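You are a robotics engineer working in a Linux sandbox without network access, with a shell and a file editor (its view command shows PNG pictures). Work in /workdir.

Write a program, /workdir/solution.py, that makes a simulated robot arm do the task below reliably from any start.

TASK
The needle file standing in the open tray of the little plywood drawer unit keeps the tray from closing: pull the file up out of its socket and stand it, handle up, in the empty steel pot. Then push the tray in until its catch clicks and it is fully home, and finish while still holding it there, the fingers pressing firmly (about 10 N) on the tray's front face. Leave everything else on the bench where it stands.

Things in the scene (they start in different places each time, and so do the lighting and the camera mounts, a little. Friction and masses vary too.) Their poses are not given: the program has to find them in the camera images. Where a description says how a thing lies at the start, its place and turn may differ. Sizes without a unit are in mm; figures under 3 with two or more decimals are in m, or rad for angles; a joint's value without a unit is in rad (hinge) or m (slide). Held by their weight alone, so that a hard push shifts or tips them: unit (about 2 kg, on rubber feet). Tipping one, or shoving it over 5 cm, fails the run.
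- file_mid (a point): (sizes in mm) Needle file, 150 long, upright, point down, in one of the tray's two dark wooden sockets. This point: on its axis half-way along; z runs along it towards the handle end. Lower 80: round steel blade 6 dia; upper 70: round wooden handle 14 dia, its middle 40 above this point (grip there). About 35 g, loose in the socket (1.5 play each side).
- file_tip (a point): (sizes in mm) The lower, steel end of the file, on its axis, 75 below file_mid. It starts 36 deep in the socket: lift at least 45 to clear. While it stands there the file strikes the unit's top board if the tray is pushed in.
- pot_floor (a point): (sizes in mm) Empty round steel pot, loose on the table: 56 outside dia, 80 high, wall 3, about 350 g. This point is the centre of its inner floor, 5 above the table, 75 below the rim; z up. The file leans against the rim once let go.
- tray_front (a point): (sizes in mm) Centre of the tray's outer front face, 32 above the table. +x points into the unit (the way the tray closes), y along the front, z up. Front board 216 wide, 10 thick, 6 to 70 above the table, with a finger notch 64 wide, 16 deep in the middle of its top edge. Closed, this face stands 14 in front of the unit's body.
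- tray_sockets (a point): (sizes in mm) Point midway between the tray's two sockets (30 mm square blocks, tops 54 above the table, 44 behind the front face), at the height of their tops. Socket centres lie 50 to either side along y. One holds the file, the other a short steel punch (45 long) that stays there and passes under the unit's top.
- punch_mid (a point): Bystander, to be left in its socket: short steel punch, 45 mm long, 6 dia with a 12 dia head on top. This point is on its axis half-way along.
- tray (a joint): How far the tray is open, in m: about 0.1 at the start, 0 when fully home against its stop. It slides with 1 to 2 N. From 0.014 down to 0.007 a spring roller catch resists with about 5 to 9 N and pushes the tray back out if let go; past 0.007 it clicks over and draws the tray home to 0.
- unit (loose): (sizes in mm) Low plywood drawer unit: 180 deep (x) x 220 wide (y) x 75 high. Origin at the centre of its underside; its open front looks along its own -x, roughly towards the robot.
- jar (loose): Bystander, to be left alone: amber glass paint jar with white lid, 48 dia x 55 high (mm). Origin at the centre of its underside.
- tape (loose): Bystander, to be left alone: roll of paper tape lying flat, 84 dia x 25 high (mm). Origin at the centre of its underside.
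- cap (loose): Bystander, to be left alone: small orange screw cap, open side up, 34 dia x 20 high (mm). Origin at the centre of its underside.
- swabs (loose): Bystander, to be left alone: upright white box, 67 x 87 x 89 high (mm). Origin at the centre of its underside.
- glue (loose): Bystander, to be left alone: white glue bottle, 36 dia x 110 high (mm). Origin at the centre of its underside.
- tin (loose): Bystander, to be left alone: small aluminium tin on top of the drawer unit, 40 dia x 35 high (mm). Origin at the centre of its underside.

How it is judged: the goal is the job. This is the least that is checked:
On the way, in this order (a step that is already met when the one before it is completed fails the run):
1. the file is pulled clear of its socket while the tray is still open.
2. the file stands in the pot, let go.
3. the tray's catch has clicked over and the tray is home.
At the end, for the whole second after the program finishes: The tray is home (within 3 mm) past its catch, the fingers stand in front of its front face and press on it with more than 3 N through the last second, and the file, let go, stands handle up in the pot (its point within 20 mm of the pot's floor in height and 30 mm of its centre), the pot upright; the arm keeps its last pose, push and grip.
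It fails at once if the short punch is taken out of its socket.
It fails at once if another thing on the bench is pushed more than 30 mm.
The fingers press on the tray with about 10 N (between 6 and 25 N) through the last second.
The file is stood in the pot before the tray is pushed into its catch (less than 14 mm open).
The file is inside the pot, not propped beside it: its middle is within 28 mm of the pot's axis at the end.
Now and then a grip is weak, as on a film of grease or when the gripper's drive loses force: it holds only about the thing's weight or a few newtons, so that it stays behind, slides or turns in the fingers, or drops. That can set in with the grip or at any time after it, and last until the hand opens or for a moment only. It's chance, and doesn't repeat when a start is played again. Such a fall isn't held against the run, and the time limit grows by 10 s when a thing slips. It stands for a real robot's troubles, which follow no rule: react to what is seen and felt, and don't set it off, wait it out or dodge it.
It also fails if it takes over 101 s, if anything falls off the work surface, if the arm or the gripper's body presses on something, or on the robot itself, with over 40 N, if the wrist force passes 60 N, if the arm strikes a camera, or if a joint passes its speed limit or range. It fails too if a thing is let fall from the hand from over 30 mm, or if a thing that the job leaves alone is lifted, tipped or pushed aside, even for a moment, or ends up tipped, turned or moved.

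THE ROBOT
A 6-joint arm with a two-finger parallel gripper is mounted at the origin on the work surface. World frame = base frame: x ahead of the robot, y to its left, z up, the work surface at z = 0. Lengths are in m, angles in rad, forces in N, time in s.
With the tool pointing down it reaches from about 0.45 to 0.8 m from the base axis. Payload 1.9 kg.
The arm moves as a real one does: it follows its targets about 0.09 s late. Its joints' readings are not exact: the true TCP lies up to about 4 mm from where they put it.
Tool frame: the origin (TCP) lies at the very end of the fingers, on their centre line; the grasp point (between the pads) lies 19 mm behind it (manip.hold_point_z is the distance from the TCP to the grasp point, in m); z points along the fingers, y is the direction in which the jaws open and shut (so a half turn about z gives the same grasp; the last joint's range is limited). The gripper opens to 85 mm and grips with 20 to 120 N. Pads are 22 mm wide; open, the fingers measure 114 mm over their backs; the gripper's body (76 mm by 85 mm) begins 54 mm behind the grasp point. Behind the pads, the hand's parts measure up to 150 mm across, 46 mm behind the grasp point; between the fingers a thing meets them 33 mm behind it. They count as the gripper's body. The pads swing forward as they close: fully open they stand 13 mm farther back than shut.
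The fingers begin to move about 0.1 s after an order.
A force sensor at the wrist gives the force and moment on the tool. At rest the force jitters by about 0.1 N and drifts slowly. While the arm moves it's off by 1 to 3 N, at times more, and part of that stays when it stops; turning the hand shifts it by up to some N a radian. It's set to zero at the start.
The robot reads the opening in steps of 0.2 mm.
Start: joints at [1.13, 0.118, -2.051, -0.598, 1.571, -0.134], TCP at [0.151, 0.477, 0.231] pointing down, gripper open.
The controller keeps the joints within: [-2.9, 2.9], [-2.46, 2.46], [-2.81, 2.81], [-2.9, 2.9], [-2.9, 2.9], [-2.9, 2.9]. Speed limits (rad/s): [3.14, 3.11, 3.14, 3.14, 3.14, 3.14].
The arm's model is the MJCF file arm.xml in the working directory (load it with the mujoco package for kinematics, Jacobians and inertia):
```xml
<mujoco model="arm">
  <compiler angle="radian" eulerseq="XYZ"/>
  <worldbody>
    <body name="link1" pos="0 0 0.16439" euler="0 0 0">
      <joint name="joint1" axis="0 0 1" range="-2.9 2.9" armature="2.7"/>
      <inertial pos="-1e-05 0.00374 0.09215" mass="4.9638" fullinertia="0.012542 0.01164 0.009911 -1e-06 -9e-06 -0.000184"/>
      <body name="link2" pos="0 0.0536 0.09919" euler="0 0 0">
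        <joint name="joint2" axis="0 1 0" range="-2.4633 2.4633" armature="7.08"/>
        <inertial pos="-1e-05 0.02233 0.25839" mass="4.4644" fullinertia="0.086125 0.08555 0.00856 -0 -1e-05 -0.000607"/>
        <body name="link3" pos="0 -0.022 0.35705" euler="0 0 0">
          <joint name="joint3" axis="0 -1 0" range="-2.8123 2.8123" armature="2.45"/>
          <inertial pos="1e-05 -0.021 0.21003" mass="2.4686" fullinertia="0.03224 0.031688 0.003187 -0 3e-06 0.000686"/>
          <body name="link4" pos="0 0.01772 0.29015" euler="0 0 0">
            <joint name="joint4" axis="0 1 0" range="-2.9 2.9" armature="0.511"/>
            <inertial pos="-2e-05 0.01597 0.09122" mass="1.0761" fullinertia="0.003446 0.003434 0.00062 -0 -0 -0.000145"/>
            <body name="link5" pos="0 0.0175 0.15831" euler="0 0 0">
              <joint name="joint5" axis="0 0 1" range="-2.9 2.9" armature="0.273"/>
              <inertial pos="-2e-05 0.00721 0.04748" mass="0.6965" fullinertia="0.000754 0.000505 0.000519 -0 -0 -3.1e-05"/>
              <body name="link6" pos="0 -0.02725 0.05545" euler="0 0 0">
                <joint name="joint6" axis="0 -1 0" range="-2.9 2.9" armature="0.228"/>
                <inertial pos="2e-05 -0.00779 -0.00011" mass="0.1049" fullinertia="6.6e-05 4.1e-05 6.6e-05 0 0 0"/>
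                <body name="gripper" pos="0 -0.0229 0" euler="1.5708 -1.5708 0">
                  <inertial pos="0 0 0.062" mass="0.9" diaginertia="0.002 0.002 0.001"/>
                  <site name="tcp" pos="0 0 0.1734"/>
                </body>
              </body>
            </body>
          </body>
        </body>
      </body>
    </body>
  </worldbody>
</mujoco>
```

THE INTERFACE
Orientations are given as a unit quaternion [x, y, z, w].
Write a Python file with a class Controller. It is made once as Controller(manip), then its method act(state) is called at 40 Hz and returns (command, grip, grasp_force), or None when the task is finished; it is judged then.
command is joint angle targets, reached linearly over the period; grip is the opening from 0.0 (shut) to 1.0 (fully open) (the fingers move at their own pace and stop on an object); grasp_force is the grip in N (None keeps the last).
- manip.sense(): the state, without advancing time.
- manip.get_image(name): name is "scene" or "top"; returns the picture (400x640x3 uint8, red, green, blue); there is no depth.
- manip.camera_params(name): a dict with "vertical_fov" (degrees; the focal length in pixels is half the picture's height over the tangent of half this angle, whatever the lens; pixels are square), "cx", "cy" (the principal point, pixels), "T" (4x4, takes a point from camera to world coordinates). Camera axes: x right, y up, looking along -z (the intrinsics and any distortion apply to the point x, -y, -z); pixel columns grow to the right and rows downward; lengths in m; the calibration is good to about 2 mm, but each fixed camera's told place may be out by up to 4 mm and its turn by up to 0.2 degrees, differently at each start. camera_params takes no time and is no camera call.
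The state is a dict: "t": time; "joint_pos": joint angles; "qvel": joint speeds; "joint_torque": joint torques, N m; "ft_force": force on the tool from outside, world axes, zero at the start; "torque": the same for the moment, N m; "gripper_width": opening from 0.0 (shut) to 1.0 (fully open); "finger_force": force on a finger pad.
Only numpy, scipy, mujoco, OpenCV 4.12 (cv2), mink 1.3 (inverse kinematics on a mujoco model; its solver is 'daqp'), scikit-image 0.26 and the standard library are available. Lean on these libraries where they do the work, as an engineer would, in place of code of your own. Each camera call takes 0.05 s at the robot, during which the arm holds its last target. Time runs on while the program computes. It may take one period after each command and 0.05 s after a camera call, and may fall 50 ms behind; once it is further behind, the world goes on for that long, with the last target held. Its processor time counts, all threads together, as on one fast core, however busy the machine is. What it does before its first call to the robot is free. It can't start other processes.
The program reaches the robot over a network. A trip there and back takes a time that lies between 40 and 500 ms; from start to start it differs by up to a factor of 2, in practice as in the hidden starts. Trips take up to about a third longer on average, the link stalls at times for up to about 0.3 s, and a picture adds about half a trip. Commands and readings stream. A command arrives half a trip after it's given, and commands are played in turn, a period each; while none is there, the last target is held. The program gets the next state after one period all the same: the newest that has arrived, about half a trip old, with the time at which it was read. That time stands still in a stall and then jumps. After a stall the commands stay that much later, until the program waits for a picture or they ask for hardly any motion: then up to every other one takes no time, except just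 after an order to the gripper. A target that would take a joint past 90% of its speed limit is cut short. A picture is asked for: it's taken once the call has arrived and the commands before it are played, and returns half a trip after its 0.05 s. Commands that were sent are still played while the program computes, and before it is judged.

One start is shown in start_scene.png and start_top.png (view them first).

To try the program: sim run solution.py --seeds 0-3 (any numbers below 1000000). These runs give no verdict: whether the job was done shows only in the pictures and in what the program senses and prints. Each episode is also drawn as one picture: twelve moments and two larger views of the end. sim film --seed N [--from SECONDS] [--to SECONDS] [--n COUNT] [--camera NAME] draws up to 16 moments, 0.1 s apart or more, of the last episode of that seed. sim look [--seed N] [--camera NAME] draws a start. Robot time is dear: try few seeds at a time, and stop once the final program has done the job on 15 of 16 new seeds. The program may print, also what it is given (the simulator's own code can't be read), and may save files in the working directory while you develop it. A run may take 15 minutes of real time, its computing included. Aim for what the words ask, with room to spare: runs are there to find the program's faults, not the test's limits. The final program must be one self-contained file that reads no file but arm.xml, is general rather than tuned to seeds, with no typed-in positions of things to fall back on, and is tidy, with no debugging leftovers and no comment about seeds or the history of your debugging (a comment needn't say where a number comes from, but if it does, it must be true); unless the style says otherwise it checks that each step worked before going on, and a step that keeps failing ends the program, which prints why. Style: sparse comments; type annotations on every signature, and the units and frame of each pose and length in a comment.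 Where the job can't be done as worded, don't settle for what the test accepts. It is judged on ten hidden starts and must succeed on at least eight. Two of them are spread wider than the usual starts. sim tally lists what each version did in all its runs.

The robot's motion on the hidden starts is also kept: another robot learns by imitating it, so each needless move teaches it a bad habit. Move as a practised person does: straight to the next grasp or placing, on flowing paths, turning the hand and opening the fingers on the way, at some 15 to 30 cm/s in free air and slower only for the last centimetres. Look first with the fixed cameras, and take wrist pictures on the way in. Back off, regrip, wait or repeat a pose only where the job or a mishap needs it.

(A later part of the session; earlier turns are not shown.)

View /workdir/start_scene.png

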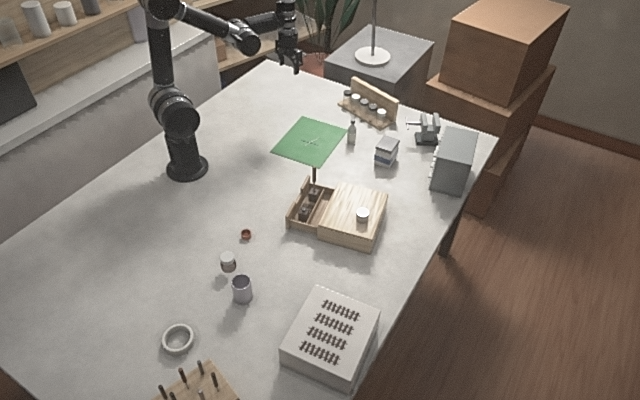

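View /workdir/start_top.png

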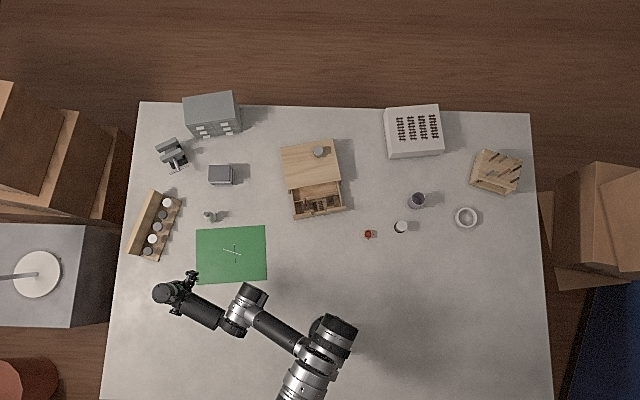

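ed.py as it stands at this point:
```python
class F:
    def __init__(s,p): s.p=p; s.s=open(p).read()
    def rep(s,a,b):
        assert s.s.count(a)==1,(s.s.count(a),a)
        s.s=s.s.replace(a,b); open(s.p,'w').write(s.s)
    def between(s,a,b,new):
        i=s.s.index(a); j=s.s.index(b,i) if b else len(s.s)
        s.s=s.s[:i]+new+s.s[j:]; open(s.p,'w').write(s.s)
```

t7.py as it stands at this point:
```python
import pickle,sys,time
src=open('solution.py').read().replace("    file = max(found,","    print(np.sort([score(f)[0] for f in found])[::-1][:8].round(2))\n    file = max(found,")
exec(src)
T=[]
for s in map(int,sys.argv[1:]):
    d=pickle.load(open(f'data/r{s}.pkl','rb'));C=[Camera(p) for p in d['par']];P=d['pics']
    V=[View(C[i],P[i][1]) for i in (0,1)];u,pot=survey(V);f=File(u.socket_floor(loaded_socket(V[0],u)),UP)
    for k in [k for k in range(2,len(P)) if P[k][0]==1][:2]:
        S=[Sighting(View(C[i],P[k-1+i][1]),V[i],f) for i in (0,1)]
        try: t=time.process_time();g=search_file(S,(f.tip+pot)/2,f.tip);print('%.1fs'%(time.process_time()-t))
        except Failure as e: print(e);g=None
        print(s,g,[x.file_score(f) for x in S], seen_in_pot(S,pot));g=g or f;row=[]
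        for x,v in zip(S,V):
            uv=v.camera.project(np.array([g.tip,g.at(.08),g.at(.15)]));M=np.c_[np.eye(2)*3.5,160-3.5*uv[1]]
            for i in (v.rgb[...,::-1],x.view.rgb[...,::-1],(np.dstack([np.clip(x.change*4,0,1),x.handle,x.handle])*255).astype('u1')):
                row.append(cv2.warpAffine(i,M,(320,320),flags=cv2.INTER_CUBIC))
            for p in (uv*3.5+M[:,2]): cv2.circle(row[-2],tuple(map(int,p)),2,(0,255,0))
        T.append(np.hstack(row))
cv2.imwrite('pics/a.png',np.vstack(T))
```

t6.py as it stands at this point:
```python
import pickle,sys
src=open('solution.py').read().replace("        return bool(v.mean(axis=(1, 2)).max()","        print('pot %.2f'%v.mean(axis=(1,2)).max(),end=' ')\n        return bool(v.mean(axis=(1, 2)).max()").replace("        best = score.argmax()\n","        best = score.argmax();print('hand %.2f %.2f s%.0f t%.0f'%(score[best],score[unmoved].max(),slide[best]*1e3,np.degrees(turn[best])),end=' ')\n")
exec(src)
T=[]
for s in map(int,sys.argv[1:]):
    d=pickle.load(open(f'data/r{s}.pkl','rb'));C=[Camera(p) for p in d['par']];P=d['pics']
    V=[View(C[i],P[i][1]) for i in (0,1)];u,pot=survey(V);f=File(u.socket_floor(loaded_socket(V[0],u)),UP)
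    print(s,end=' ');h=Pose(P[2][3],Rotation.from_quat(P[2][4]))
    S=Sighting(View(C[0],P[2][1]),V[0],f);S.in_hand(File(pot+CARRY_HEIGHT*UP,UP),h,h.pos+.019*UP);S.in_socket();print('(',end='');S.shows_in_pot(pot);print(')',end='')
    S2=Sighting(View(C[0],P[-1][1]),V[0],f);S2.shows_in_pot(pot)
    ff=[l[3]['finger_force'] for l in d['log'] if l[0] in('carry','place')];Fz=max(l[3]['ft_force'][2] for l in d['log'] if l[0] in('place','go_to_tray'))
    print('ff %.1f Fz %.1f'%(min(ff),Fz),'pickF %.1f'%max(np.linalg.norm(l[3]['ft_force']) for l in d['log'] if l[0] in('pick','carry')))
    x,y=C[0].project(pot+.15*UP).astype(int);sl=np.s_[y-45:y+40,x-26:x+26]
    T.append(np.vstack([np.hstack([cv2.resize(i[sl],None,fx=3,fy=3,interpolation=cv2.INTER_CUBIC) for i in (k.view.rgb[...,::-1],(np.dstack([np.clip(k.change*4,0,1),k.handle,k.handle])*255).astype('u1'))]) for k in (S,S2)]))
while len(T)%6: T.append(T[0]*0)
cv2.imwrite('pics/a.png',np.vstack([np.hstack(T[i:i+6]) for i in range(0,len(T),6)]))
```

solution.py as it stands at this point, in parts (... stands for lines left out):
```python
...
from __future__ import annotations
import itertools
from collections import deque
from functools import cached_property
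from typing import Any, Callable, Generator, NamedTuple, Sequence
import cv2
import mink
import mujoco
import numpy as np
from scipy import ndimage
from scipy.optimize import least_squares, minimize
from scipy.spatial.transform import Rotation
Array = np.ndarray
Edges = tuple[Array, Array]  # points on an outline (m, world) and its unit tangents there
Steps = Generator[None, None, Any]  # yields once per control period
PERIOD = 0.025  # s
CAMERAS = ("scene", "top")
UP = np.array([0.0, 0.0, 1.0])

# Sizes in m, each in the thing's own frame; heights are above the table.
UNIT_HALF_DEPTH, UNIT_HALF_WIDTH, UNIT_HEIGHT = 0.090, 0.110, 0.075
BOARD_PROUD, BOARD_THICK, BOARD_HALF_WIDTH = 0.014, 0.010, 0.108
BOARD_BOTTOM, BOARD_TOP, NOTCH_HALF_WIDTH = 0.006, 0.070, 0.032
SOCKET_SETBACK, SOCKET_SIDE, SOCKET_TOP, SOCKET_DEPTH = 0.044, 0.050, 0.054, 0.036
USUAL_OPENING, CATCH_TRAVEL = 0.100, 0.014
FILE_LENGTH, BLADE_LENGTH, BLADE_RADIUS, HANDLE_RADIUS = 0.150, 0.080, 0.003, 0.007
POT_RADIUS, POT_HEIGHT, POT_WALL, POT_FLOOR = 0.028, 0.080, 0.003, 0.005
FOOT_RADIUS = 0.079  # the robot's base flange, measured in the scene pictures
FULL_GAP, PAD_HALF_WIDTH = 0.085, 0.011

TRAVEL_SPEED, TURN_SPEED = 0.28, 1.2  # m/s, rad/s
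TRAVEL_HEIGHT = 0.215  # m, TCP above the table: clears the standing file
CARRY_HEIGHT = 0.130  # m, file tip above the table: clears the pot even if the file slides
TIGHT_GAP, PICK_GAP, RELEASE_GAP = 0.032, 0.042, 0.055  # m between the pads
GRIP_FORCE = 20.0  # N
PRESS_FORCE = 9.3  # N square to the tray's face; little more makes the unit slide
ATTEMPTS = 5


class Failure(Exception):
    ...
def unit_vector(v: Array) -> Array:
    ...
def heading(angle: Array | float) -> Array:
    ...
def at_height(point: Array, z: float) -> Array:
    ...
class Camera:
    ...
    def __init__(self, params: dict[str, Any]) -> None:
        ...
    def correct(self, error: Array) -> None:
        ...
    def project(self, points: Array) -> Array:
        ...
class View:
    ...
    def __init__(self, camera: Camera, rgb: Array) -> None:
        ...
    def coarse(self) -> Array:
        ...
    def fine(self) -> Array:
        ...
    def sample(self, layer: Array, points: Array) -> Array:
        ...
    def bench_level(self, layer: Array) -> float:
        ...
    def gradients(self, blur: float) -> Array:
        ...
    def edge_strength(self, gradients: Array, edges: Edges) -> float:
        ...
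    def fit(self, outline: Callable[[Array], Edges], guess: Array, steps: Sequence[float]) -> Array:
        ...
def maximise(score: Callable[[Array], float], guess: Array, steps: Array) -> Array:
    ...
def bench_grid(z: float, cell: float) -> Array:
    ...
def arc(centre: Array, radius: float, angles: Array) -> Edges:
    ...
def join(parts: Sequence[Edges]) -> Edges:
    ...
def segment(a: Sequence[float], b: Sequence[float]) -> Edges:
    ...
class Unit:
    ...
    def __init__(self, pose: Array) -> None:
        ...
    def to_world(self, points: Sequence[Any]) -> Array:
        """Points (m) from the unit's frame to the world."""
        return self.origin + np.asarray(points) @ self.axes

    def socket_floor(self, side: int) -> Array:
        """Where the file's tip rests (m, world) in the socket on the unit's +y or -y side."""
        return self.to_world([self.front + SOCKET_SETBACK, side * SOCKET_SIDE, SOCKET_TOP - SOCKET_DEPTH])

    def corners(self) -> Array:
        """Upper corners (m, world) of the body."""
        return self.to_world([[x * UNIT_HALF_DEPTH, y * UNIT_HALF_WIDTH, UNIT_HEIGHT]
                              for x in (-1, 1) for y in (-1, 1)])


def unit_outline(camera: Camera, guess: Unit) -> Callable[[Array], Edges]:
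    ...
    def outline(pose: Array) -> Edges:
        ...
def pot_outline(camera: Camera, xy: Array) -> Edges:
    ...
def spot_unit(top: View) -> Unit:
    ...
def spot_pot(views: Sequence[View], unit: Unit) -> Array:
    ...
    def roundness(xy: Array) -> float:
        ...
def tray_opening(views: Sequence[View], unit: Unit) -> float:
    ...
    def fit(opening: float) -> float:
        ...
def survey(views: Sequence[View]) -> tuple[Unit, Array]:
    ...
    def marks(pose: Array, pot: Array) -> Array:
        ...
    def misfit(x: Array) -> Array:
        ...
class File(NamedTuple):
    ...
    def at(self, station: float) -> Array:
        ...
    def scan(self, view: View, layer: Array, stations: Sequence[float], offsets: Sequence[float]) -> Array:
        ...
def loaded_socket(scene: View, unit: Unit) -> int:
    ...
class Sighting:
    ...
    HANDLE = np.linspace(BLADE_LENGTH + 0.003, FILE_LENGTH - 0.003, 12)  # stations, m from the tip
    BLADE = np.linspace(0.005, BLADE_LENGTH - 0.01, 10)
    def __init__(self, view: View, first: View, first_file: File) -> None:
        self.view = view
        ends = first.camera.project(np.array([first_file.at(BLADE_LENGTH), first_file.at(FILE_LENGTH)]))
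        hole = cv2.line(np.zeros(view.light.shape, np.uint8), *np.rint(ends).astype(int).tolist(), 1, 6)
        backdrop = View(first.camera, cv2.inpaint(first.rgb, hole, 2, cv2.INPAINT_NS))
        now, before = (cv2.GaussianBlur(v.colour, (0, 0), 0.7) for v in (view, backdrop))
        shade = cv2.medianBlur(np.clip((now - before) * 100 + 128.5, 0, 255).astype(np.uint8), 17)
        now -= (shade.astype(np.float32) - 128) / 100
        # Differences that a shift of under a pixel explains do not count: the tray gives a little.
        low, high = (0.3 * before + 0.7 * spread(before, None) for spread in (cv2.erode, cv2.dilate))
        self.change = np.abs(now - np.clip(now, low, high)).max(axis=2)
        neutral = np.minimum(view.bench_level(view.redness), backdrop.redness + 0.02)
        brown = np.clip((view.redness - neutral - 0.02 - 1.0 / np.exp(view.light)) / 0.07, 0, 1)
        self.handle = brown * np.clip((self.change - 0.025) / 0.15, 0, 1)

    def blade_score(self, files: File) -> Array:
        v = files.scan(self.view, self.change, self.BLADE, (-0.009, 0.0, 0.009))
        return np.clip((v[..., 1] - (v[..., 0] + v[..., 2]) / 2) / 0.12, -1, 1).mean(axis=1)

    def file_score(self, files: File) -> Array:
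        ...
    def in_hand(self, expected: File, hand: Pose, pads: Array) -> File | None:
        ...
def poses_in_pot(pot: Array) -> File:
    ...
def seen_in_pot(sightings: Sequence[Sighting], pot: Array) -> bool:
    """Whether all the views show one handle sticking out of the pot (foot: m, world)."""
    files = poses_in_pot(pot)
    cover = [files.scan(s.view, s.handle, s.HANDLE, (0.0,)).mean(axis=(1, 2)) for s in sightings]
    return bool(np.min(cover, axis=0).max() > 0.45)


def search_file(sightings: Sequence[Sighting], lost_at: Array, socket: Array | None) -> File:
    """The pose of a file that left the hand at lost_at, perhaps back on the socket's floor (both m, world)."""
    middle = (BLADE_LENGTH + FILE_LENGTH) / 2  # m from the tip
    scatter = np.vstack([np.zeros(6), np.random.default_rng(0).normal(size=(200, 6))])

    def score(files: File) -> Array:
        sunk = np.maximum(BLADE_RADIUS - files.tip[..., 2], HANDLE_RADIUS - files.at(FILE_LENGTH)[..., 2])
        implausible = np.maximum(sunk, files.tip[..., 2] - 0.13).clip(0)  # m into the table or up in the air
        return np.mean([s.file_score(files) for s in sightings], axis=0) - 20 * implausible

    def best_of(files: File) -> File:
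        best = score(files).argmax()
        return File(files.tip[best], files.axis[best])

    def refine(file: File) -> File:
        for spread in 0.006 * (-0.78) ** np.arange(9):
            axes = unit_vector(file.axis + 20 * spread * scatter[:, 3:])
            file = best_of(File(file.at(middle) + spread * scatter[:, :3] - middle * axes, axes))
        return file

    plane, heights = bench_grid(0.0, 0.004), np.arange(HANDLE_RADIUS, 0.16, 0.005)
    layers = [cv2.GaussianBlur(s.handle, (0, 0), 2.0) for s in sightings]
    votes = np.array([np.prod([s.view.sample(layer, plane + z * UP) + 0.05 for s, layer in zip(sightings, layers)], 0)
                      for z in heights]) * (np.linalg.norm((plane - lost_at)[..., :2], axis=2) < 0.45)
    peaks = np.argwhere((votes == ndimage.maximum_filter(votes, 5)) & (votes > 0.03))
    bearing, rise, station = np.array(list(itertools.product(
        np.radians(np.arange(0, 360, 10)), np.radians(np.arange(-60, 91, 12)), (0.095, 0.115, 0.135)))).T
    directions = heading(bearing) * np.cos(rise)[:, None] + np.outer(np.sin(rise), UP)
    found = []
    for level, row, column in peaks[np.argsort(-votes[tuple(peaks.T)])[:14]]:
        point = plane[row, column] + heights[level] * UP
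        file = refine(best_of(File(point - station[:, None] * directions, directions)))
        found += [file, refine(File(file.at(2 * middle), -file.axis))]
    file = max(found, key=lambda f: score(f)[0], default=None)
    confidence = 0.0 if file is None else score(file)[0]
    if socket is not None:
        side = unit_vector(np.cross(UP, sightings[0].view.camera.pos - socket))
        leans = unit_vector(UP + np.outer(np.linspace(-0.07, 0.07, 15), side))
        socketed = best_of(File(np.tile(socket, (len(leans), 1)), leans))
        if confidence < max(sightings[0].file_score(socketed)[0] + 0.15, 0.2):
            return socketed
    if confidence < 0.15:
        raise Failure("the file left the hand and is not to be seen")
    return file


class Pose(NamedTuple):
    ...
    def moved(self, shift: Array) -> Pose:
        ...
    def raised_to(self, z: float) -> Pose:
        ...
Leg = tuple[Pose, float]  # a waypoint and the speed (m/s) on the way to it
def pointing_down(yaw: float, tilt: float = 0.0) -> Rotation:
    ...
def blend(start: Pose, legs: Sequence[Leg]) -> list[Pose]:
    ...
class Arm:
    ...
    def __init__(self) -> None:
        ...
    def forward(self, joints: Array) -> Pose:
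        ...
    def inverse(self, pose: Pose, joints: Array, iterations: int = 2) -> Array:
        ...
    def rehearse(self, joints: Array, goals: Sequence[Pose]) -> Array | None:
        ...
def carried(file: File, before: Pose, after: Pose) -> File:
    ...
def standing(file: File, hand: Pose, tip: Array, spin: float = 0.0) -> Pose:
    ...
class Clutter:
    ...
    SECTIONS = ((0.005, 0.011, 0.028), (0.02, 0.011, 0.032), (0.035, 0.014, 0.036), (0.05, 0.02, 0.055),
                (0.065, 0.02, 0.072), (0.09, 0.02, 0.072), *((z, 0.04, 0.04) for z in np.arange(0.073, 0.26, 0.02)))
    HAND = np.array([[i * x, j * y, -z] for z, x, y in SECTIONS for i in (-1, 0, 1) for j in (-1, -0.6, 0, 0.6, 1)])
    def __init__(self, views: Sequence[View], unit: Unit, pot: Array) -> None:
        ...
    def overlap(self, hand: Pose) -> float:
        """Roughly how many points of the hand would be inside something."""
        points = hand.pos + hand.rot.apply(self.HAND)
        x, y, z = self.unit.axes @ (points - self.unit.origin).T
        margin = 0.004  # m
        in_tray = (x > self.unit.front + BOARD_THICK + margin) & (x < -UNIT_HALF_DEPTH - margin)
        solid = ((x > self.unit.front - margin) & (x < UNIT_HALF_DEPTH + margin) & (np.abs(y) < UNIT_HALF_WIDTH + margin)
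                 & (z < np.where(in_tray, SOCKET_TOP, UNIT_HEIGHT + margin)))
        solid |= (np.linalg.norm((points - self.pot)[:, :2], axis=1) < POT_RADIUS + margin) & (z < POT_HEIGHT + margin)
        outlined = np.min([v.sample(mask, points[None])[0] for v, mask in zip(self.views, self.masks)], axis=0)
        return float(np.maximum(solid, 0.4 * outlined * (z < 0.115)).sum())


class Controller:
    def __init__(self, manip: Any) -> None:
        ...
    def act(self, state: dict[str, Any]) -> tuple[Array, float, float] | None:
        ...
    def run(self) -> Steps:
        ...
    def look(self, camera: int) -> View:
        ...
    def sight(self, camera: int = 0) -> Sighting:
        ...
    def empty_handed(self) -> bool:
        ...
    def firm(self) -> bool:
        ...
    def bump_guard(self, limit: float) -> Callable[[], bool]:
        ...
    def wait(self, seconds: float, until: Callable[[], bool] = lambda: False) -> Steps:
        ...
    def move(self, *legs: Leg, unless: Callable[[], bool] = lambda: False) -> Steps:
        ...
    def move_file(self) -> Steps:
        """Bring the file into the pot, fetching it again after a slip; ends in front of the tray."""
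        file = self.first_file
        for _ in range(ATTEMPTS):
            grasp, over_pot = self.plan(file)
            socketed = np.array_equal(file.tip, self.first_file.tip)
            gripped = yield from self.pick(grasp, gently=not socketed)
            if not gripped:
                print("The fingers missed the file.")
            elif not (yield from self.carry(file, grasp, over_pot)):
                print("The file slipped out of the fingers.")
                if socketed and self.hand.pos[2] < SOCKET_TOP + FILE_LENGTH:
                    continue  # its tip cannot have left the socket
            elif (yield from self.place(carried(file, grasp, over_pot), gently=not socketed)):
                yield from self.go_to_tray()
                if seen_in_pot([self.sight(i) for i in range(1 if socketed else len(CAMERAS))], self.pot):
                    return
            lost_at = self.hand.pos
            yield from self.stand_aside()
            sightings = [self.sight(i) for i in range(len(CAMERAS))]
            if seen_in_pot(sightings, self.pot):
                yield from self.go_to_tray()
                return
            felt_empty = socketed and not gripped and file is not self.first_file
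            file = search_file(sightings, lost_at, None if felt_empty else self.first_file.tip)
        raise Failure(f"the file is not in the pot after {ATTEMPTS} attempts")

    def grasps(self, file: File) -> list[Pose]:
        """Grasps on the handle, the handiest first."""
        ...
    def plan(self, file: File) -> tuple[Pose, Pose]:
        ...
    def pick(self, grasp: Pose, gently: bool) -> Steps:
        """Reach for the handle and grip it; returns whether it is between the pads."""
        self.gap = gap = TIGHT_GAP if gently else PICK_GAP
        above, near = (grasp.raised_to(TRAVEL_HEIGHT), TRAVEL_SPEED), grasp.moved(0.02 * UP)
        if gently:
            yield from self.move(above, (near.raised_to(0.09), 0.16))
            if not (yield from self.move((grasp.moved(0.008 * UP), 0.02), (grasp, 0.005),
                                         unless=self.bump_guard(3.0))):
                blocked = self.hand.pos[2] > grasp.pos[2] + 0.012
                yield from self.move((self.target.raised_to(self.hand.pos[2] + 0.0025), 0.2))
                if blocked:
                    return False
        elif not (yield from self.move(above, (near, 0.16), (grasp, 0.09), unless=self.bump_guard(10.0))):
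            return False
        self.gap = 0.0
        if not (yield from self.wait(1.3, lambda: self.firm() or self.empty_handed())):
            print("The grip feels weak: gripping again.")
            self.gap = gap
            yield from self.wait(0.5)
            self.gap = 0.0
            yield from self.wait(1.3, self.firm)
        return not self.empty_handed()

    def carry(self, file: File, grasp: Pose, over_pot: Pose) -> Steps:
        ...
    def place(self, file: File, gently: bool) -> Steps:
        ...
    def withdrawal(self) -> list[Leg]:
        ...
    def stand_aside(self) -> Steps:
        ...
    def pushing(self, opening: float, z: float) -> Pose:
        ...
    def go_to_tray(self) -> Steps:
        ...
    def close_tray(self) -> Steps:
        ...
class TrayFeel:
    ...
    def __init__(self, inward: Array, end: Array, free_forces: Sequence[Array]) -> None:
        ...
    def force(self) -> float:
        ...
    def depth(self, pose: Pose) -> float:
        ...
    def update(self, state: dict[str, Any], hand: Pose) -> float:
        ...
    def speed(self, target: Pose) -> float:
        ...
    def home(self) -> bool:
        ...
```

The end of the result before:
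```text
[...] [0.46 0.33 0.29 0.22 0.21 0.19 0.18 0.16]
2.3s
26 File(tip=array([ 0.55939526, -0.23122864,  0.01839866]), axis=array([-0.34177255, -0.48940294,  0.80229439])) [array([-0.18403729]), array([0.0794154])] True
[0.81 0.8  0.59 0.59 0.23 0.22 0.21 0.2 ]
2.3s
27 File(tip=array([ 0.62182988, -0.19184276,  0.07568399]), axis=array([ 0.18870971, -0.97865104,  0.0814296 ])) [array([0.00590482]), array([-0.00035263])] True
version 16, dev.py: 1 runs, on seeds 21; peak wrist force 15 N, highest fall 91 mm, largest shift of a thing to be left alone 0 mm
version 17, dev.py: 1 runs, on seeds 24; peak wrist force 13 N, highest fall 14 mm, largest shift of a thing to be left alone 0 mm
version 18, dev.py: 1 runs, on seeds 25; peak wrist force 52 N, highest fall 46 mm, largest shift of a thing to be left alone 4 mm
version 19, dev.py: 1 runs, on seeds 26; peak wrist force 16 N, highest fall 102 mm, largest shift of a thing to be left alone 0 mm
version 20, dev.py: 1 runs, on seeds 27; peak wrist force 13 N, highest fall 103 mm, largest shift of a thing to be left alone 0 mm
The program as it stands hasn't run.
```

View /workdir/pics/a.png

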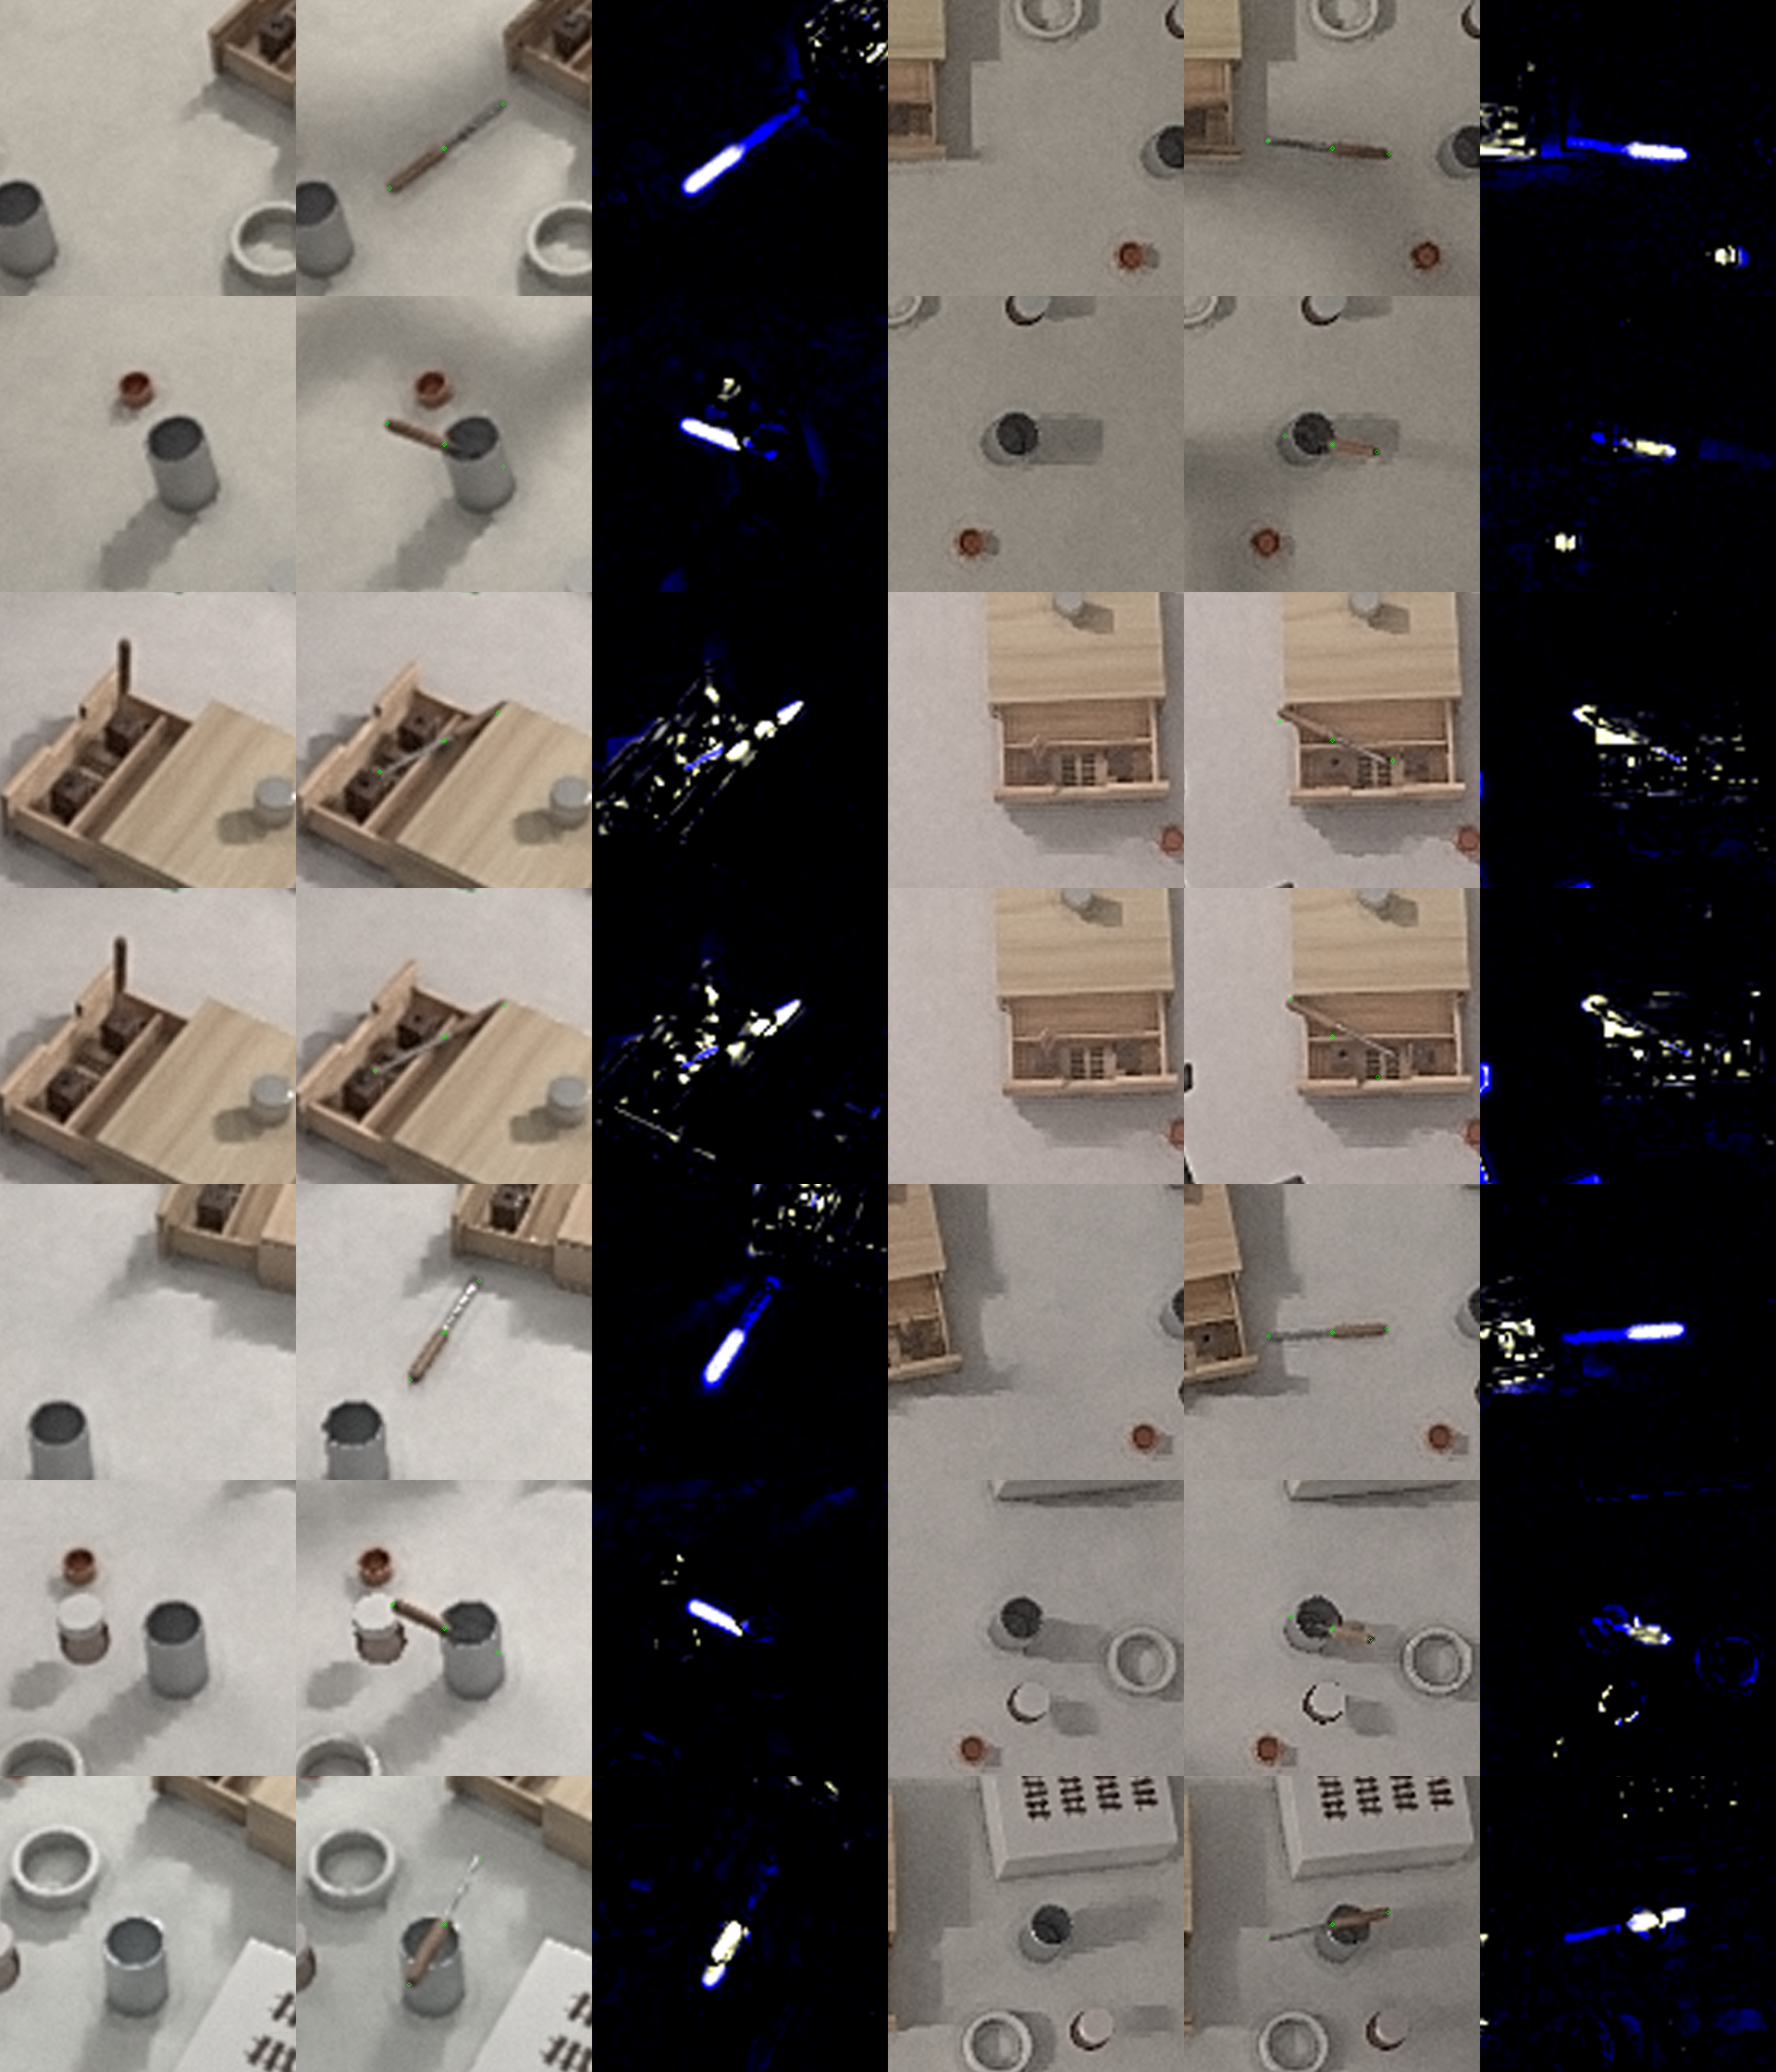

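```bash
cd /workdir; for s in 25 27 26; do cp data/r$s.pkl data/r10$s.pkl; done; cat > t8.py <<'E'
import pickle
from solution import *
D=[]
for s in range(0,24):
    d=pickle.load(open(f'data/s{s}.pkl','rb'));V=[View(Camera(d[n+'_p']),d[n][0]) for n in CAMERAS];u,p=survey(V);D.append((V,u))
def ridge(fn):
    return np.array([np.mean([np.mean(V[c].sample(V[c].light,u.to_world([fn(u,0)]))-.5*V[c].sample(V[c].light,u.to_world([fn(u,.006)]))-.5*V[c].sample(V[c].light,u.to_world([fn(u,-.006)]))) for V,u in D]) for c in (0,1)])
r=[(ridge(lambda u,e:[[u.front+x+e,y,z] for y in np.linspace(-.08,.08,12)]).sum(),x,z) for x in np.arange(.06,.085,.002) for z in np.arange(.03,.066,.002)];print('div',sorted(r)[-3:])
r=[(ridge(lambda u,e:[[u.front+x,-y+e,z] for x in np.linspace(.02,.1,12)]).sum(),y,z) for y in np.arange(.088,.108,.002) for z in np.arange(.03,.07,.002)];print('wall',sorted(r)[-3:])
E
python t8.py
```

```text
div [(np.float32(1.1310642), np.float64(0.068), np.float64(0.038000000000000006)), (np.float32(1.1577575), np.float64(0.068), np.float64(0.04200000000000001)), (np.float32(1.201151), np.float64(0.068), np.float64(0.04000000000000001))]
wall [(np.float32(0.8405996), np.float64(0.096), np.float64(0.04600000000000001)), (np.float32(0.87041414), np.float64(0.094), np.float64(0.04600000000000001)), (np.float32(0.9102307), np.float64(0.094), np.float64(0.04400000000000001))]
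```

```bash
cd /workdir; python - <<'E'
from ed import F
f=F('solution.py')
f.rep("FOOT_RADIUS = 0.079  # the robot's base flange, measured in the scene pictures\nFULL_GAP, PAD_HALF_WIDTH = 0.085, 0.011\n","""FULL_GAP, PAD_HALF_WIDTH = 0.085, 0.011
# Measured in the pictures: the robot's base flange, the tray's side walls and its divider.
FOOT_RADIUS = 0.079
WALL_SIDE, WALL_TOP, DIVIDER_SETBACK, DIVIDER_TOP = 0.095, 0.045, 0.068, 0.040
""")
f.rep("SOCKET_SETBACK, SOCKET_SIDE, SOCKET_TOP, SOCKET_DEPTH = 0.044, 0.050, 0.054, 0.036","SOCKET_SETBACK, SOCKET_SIDE, SOCKET_HALF, SOCKET_TOP, SOCKET_DEPTH = 0.044, 0.050, 0.015, 0.054, 0.036")
f.rep("    def corners(",'''    def clearance(self, points: Array) -> Array:
        """Roughly how far (m) points (m, world) are from the woodwork; negative inside it."""
        # Blocks in the unit's frame: centre x, centre y, half sizes along x and y, top.
        blocks = [(0.0, 0.0, UNIT_HALF_DEPTH, UNIT_HALF_WIDTH, UNIT_HEIGHT),
                  (self.front + BOARD_THICK / 2, 0.0, BOARD_THICK / 2, BOARD_HALF_WIDTH, BOARD_TOP - NOTCH_DEPTH),
                  (self.front + BOARD_THICK / 2, (BOARD_HALF_WIDTH + NOTCH_HALF_WIDTH) / 2,
                   BOARD_THICK / 2, (BOARD_HALF_WIDTH - NOTCH_HALF_WIDTH) / 2, BOARD_TOP),
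                  (self.front / 2, 0.0, -self.front / 2, WALL_SIDE, SOCKET_TOP - SOCKET_DEPTH - 0.003),
                  (self.front / 2, WALL_SIDE, -self.front / 2, 0.003, WALL_TOP),
                  (self.front + DIVIDER_SETBACK, 0.0, 0.003, WALL_SIDE, DIVIDER_TOP),
                  (self.front + SOCKET_SETBACK, SOCKET_SIDE, SOCKET_HALF, SOCKET_HALF, SOCKET_TOP)]
        x, y, z = np.moveaxis((points - self.origin) @ self.axes.T, -1, 0)
        return np.min([np.maximum(np.maximum(abs(x - cx) - hx, abs(abs(y) - cy) - hy), z - top)
                       for cx, cy, hx, hy, top in blocks], axis=0)

    def corners(''')
f.rep("NOTCH_HALF_WIDTH = 0.006, 0.070, 0.032","NOTCH_HALF_WIDTH, NOTCH_DEPTH = 0.006, 0.070, 0.032, 0.016")
f.rep("# Blocks in the unit's frame:","# Blocks in the unit's frame (m), mirrored in y:")
f.between("        x, y, z = self.unit.axes @","        solid |=","""        z, margin = points[:, 2], 0.004  # m
        solid = self.unit.clearance(points) < margin
""")
f.rep("def search_file(sightings: Sequence[Sighting], lost_at","def search_file(sightings: Sequence[Sighting], unit: Unit, lost_at")
f.between("        sunk = np.maximum(BLADE","    def best_of",'''        points = files.tip[..., None, :] + stations[:, None] * files.axis[..., None, :]
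        gaps = np.minimum(points[..., 2], unit.clearance(points)) - radii
        implausible = np.maximum(-gaps.min(axis=-1), files.tip[..., 2] - 0.13).clip(0)  # m sunk in, or aloft
        return np.mean([s.file_score(files) for s in sightings], axis=0) - 25 * implausible

''')
f.rep("    scatter = np","    stations = np.linspace(0, FILE_LENGTH, 26)\n    radii = np.where(stations > BLADE_LENGTH, HANDLE_RADIUS, BLADE_RADIUS)\n    scatter = np")
f.rep("""        neutral = np.minimum""","""        greyer = cv2.GaussianBlur(backdrop.warmth - view.warmth, (0, 0), 0.7).clip(0)
        neutral = np.minimum""")
f.rep("self.change = np","change = np");f.rep("np.clip((self.change - 0.025) / 0.15, 0, 1)\n","np.clip((change - 0.025) / 0.15, 0, 1)\n        self.blade = np.maximum(change * (1 - 0.7 * brown), greyer)\n")
f.rep("self.view, self.change,","self.view, self.blade,")
f.between("            if seen_in_pot(sightings, self.pot):","        raise Failure(f\"the file is not",'''            felt_empty = socketed and not gripped and file is not self.first_file
            file = search_file(sightings, self.unit, lost_at, None if felt_empty else self.first_file.tip)
            if file.axis[2] > 0.65 and seen_in_pot(sightings, self.pot):
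                yield from self.go_to_tray()
                return
''')
f.between("            yield from self.move(above, (near.raised","                blocked","""            speed = 0.012 if self.clutter.overlap(grasp) >= 1 else 0.03
            yield from self.move(above, (near.raised_to(0.09), 0.16))
            legs = [(grasp.moved(0.012 * UP), speed), (grasp, 0.006)]
            if not (yield from self.move(*legs, unless=self.bump_guard(3.0))):
""")
f.rep("grasp.pos[2] + 0.012\n","grasp.pos[2] + 0.016\n")
f=F('t7.py');f.rep("search_file(S,","search_file(S,u,")
f=F('t6.py');f.rep(";S.in_socket();print('(',end='');S.shows_in_pot(pot);print(')',end='')",";seen_in_pot([S],pot)");f.rep("S2.shows_in_pot(pot)","seen_in_pot([S2],pot)")
f.rep("exec(src)","exec(src.replace('    return bool(np.min(cover','    print(\"pot %.2f\"%np.min(cover,axis=0).max(),end=\" \")\\n    return bool(np.min(cover'))")
E
python t6.py $(seq 4 15) 24; python t7.py 1016 1017 1020 1023 1021 1026 1027|cut -c1-125; python t7.py 1025 1018
```

View /workdir/pics/a.png

```text
4 hand 0.68 0.68 s-2 t2 pot 0.00 pot 0.81 ff 21.0 Fz 2.8 pickF 2.8
[1.03 0.72 0.33 0.25 0.22 0.22 0.19 0.15]
2.1s
1016 File(tip=array([ 0.48716902, -0.28682667,  0.00709977]), axis=array([-0.08714591, -0.99619461,  0.00137154])) [array([-0
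[0.37 0.34 0.28 0.25 0.22 0.22 0.21 0.21]
2.1s
1025 File(tip=array([ 0.50781128, -0.04695705,  0.0374606 ]), axis=array([0.41936227, 0.89973314, 0.12089486])) [array([-0.24852507]), array([-0.02639362])] False
Traceback (most recent call last):
  File "/workdir/t6.py", line 14, in <module>
    T.append(np.vstack([np.hstack([cv2.resize(i[sl],None,fx=3,fy=3,interpolation=cv2.INTER_CUBIC) for i in (k.view.rgb[...,::-1],(np.dstack([np.clip(k.change*4,0,1),k.handle,k.handle])*255).astype('u1'))]) for k in (S,S2)]))
                                                                                                                                                     ^^^^^^^^
AttributeError: 'Sighting' object has no attribute 'change'
Traceback (most recent call last):
  File "/workdir/t7.py", line 15, in <module>
    for i in (v.rgb[...,::-1],x.view.rgb[...,::-1],(np.dstack([np.clip(x.change*4,0,1),x.handle,x.handle])*255).astype('u1')):
                                                                       ^^^^^^^^
AttributeError: 'Sighting' object has no attribute 'change'
Traceback (most recent call last):
  File "/workdir/t7.py", line 15, in <module>
    for i in (v.rgb[...,::-1],x.view.rgb[...,::-1],(np.dstack([np.clip(x.change*4,0,1),x.handle,x.handle])*255).astype('u1')):
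                                                                       ^^^^^^^^
AttributeError: 'Sighting' object has no attribute 'change'
```

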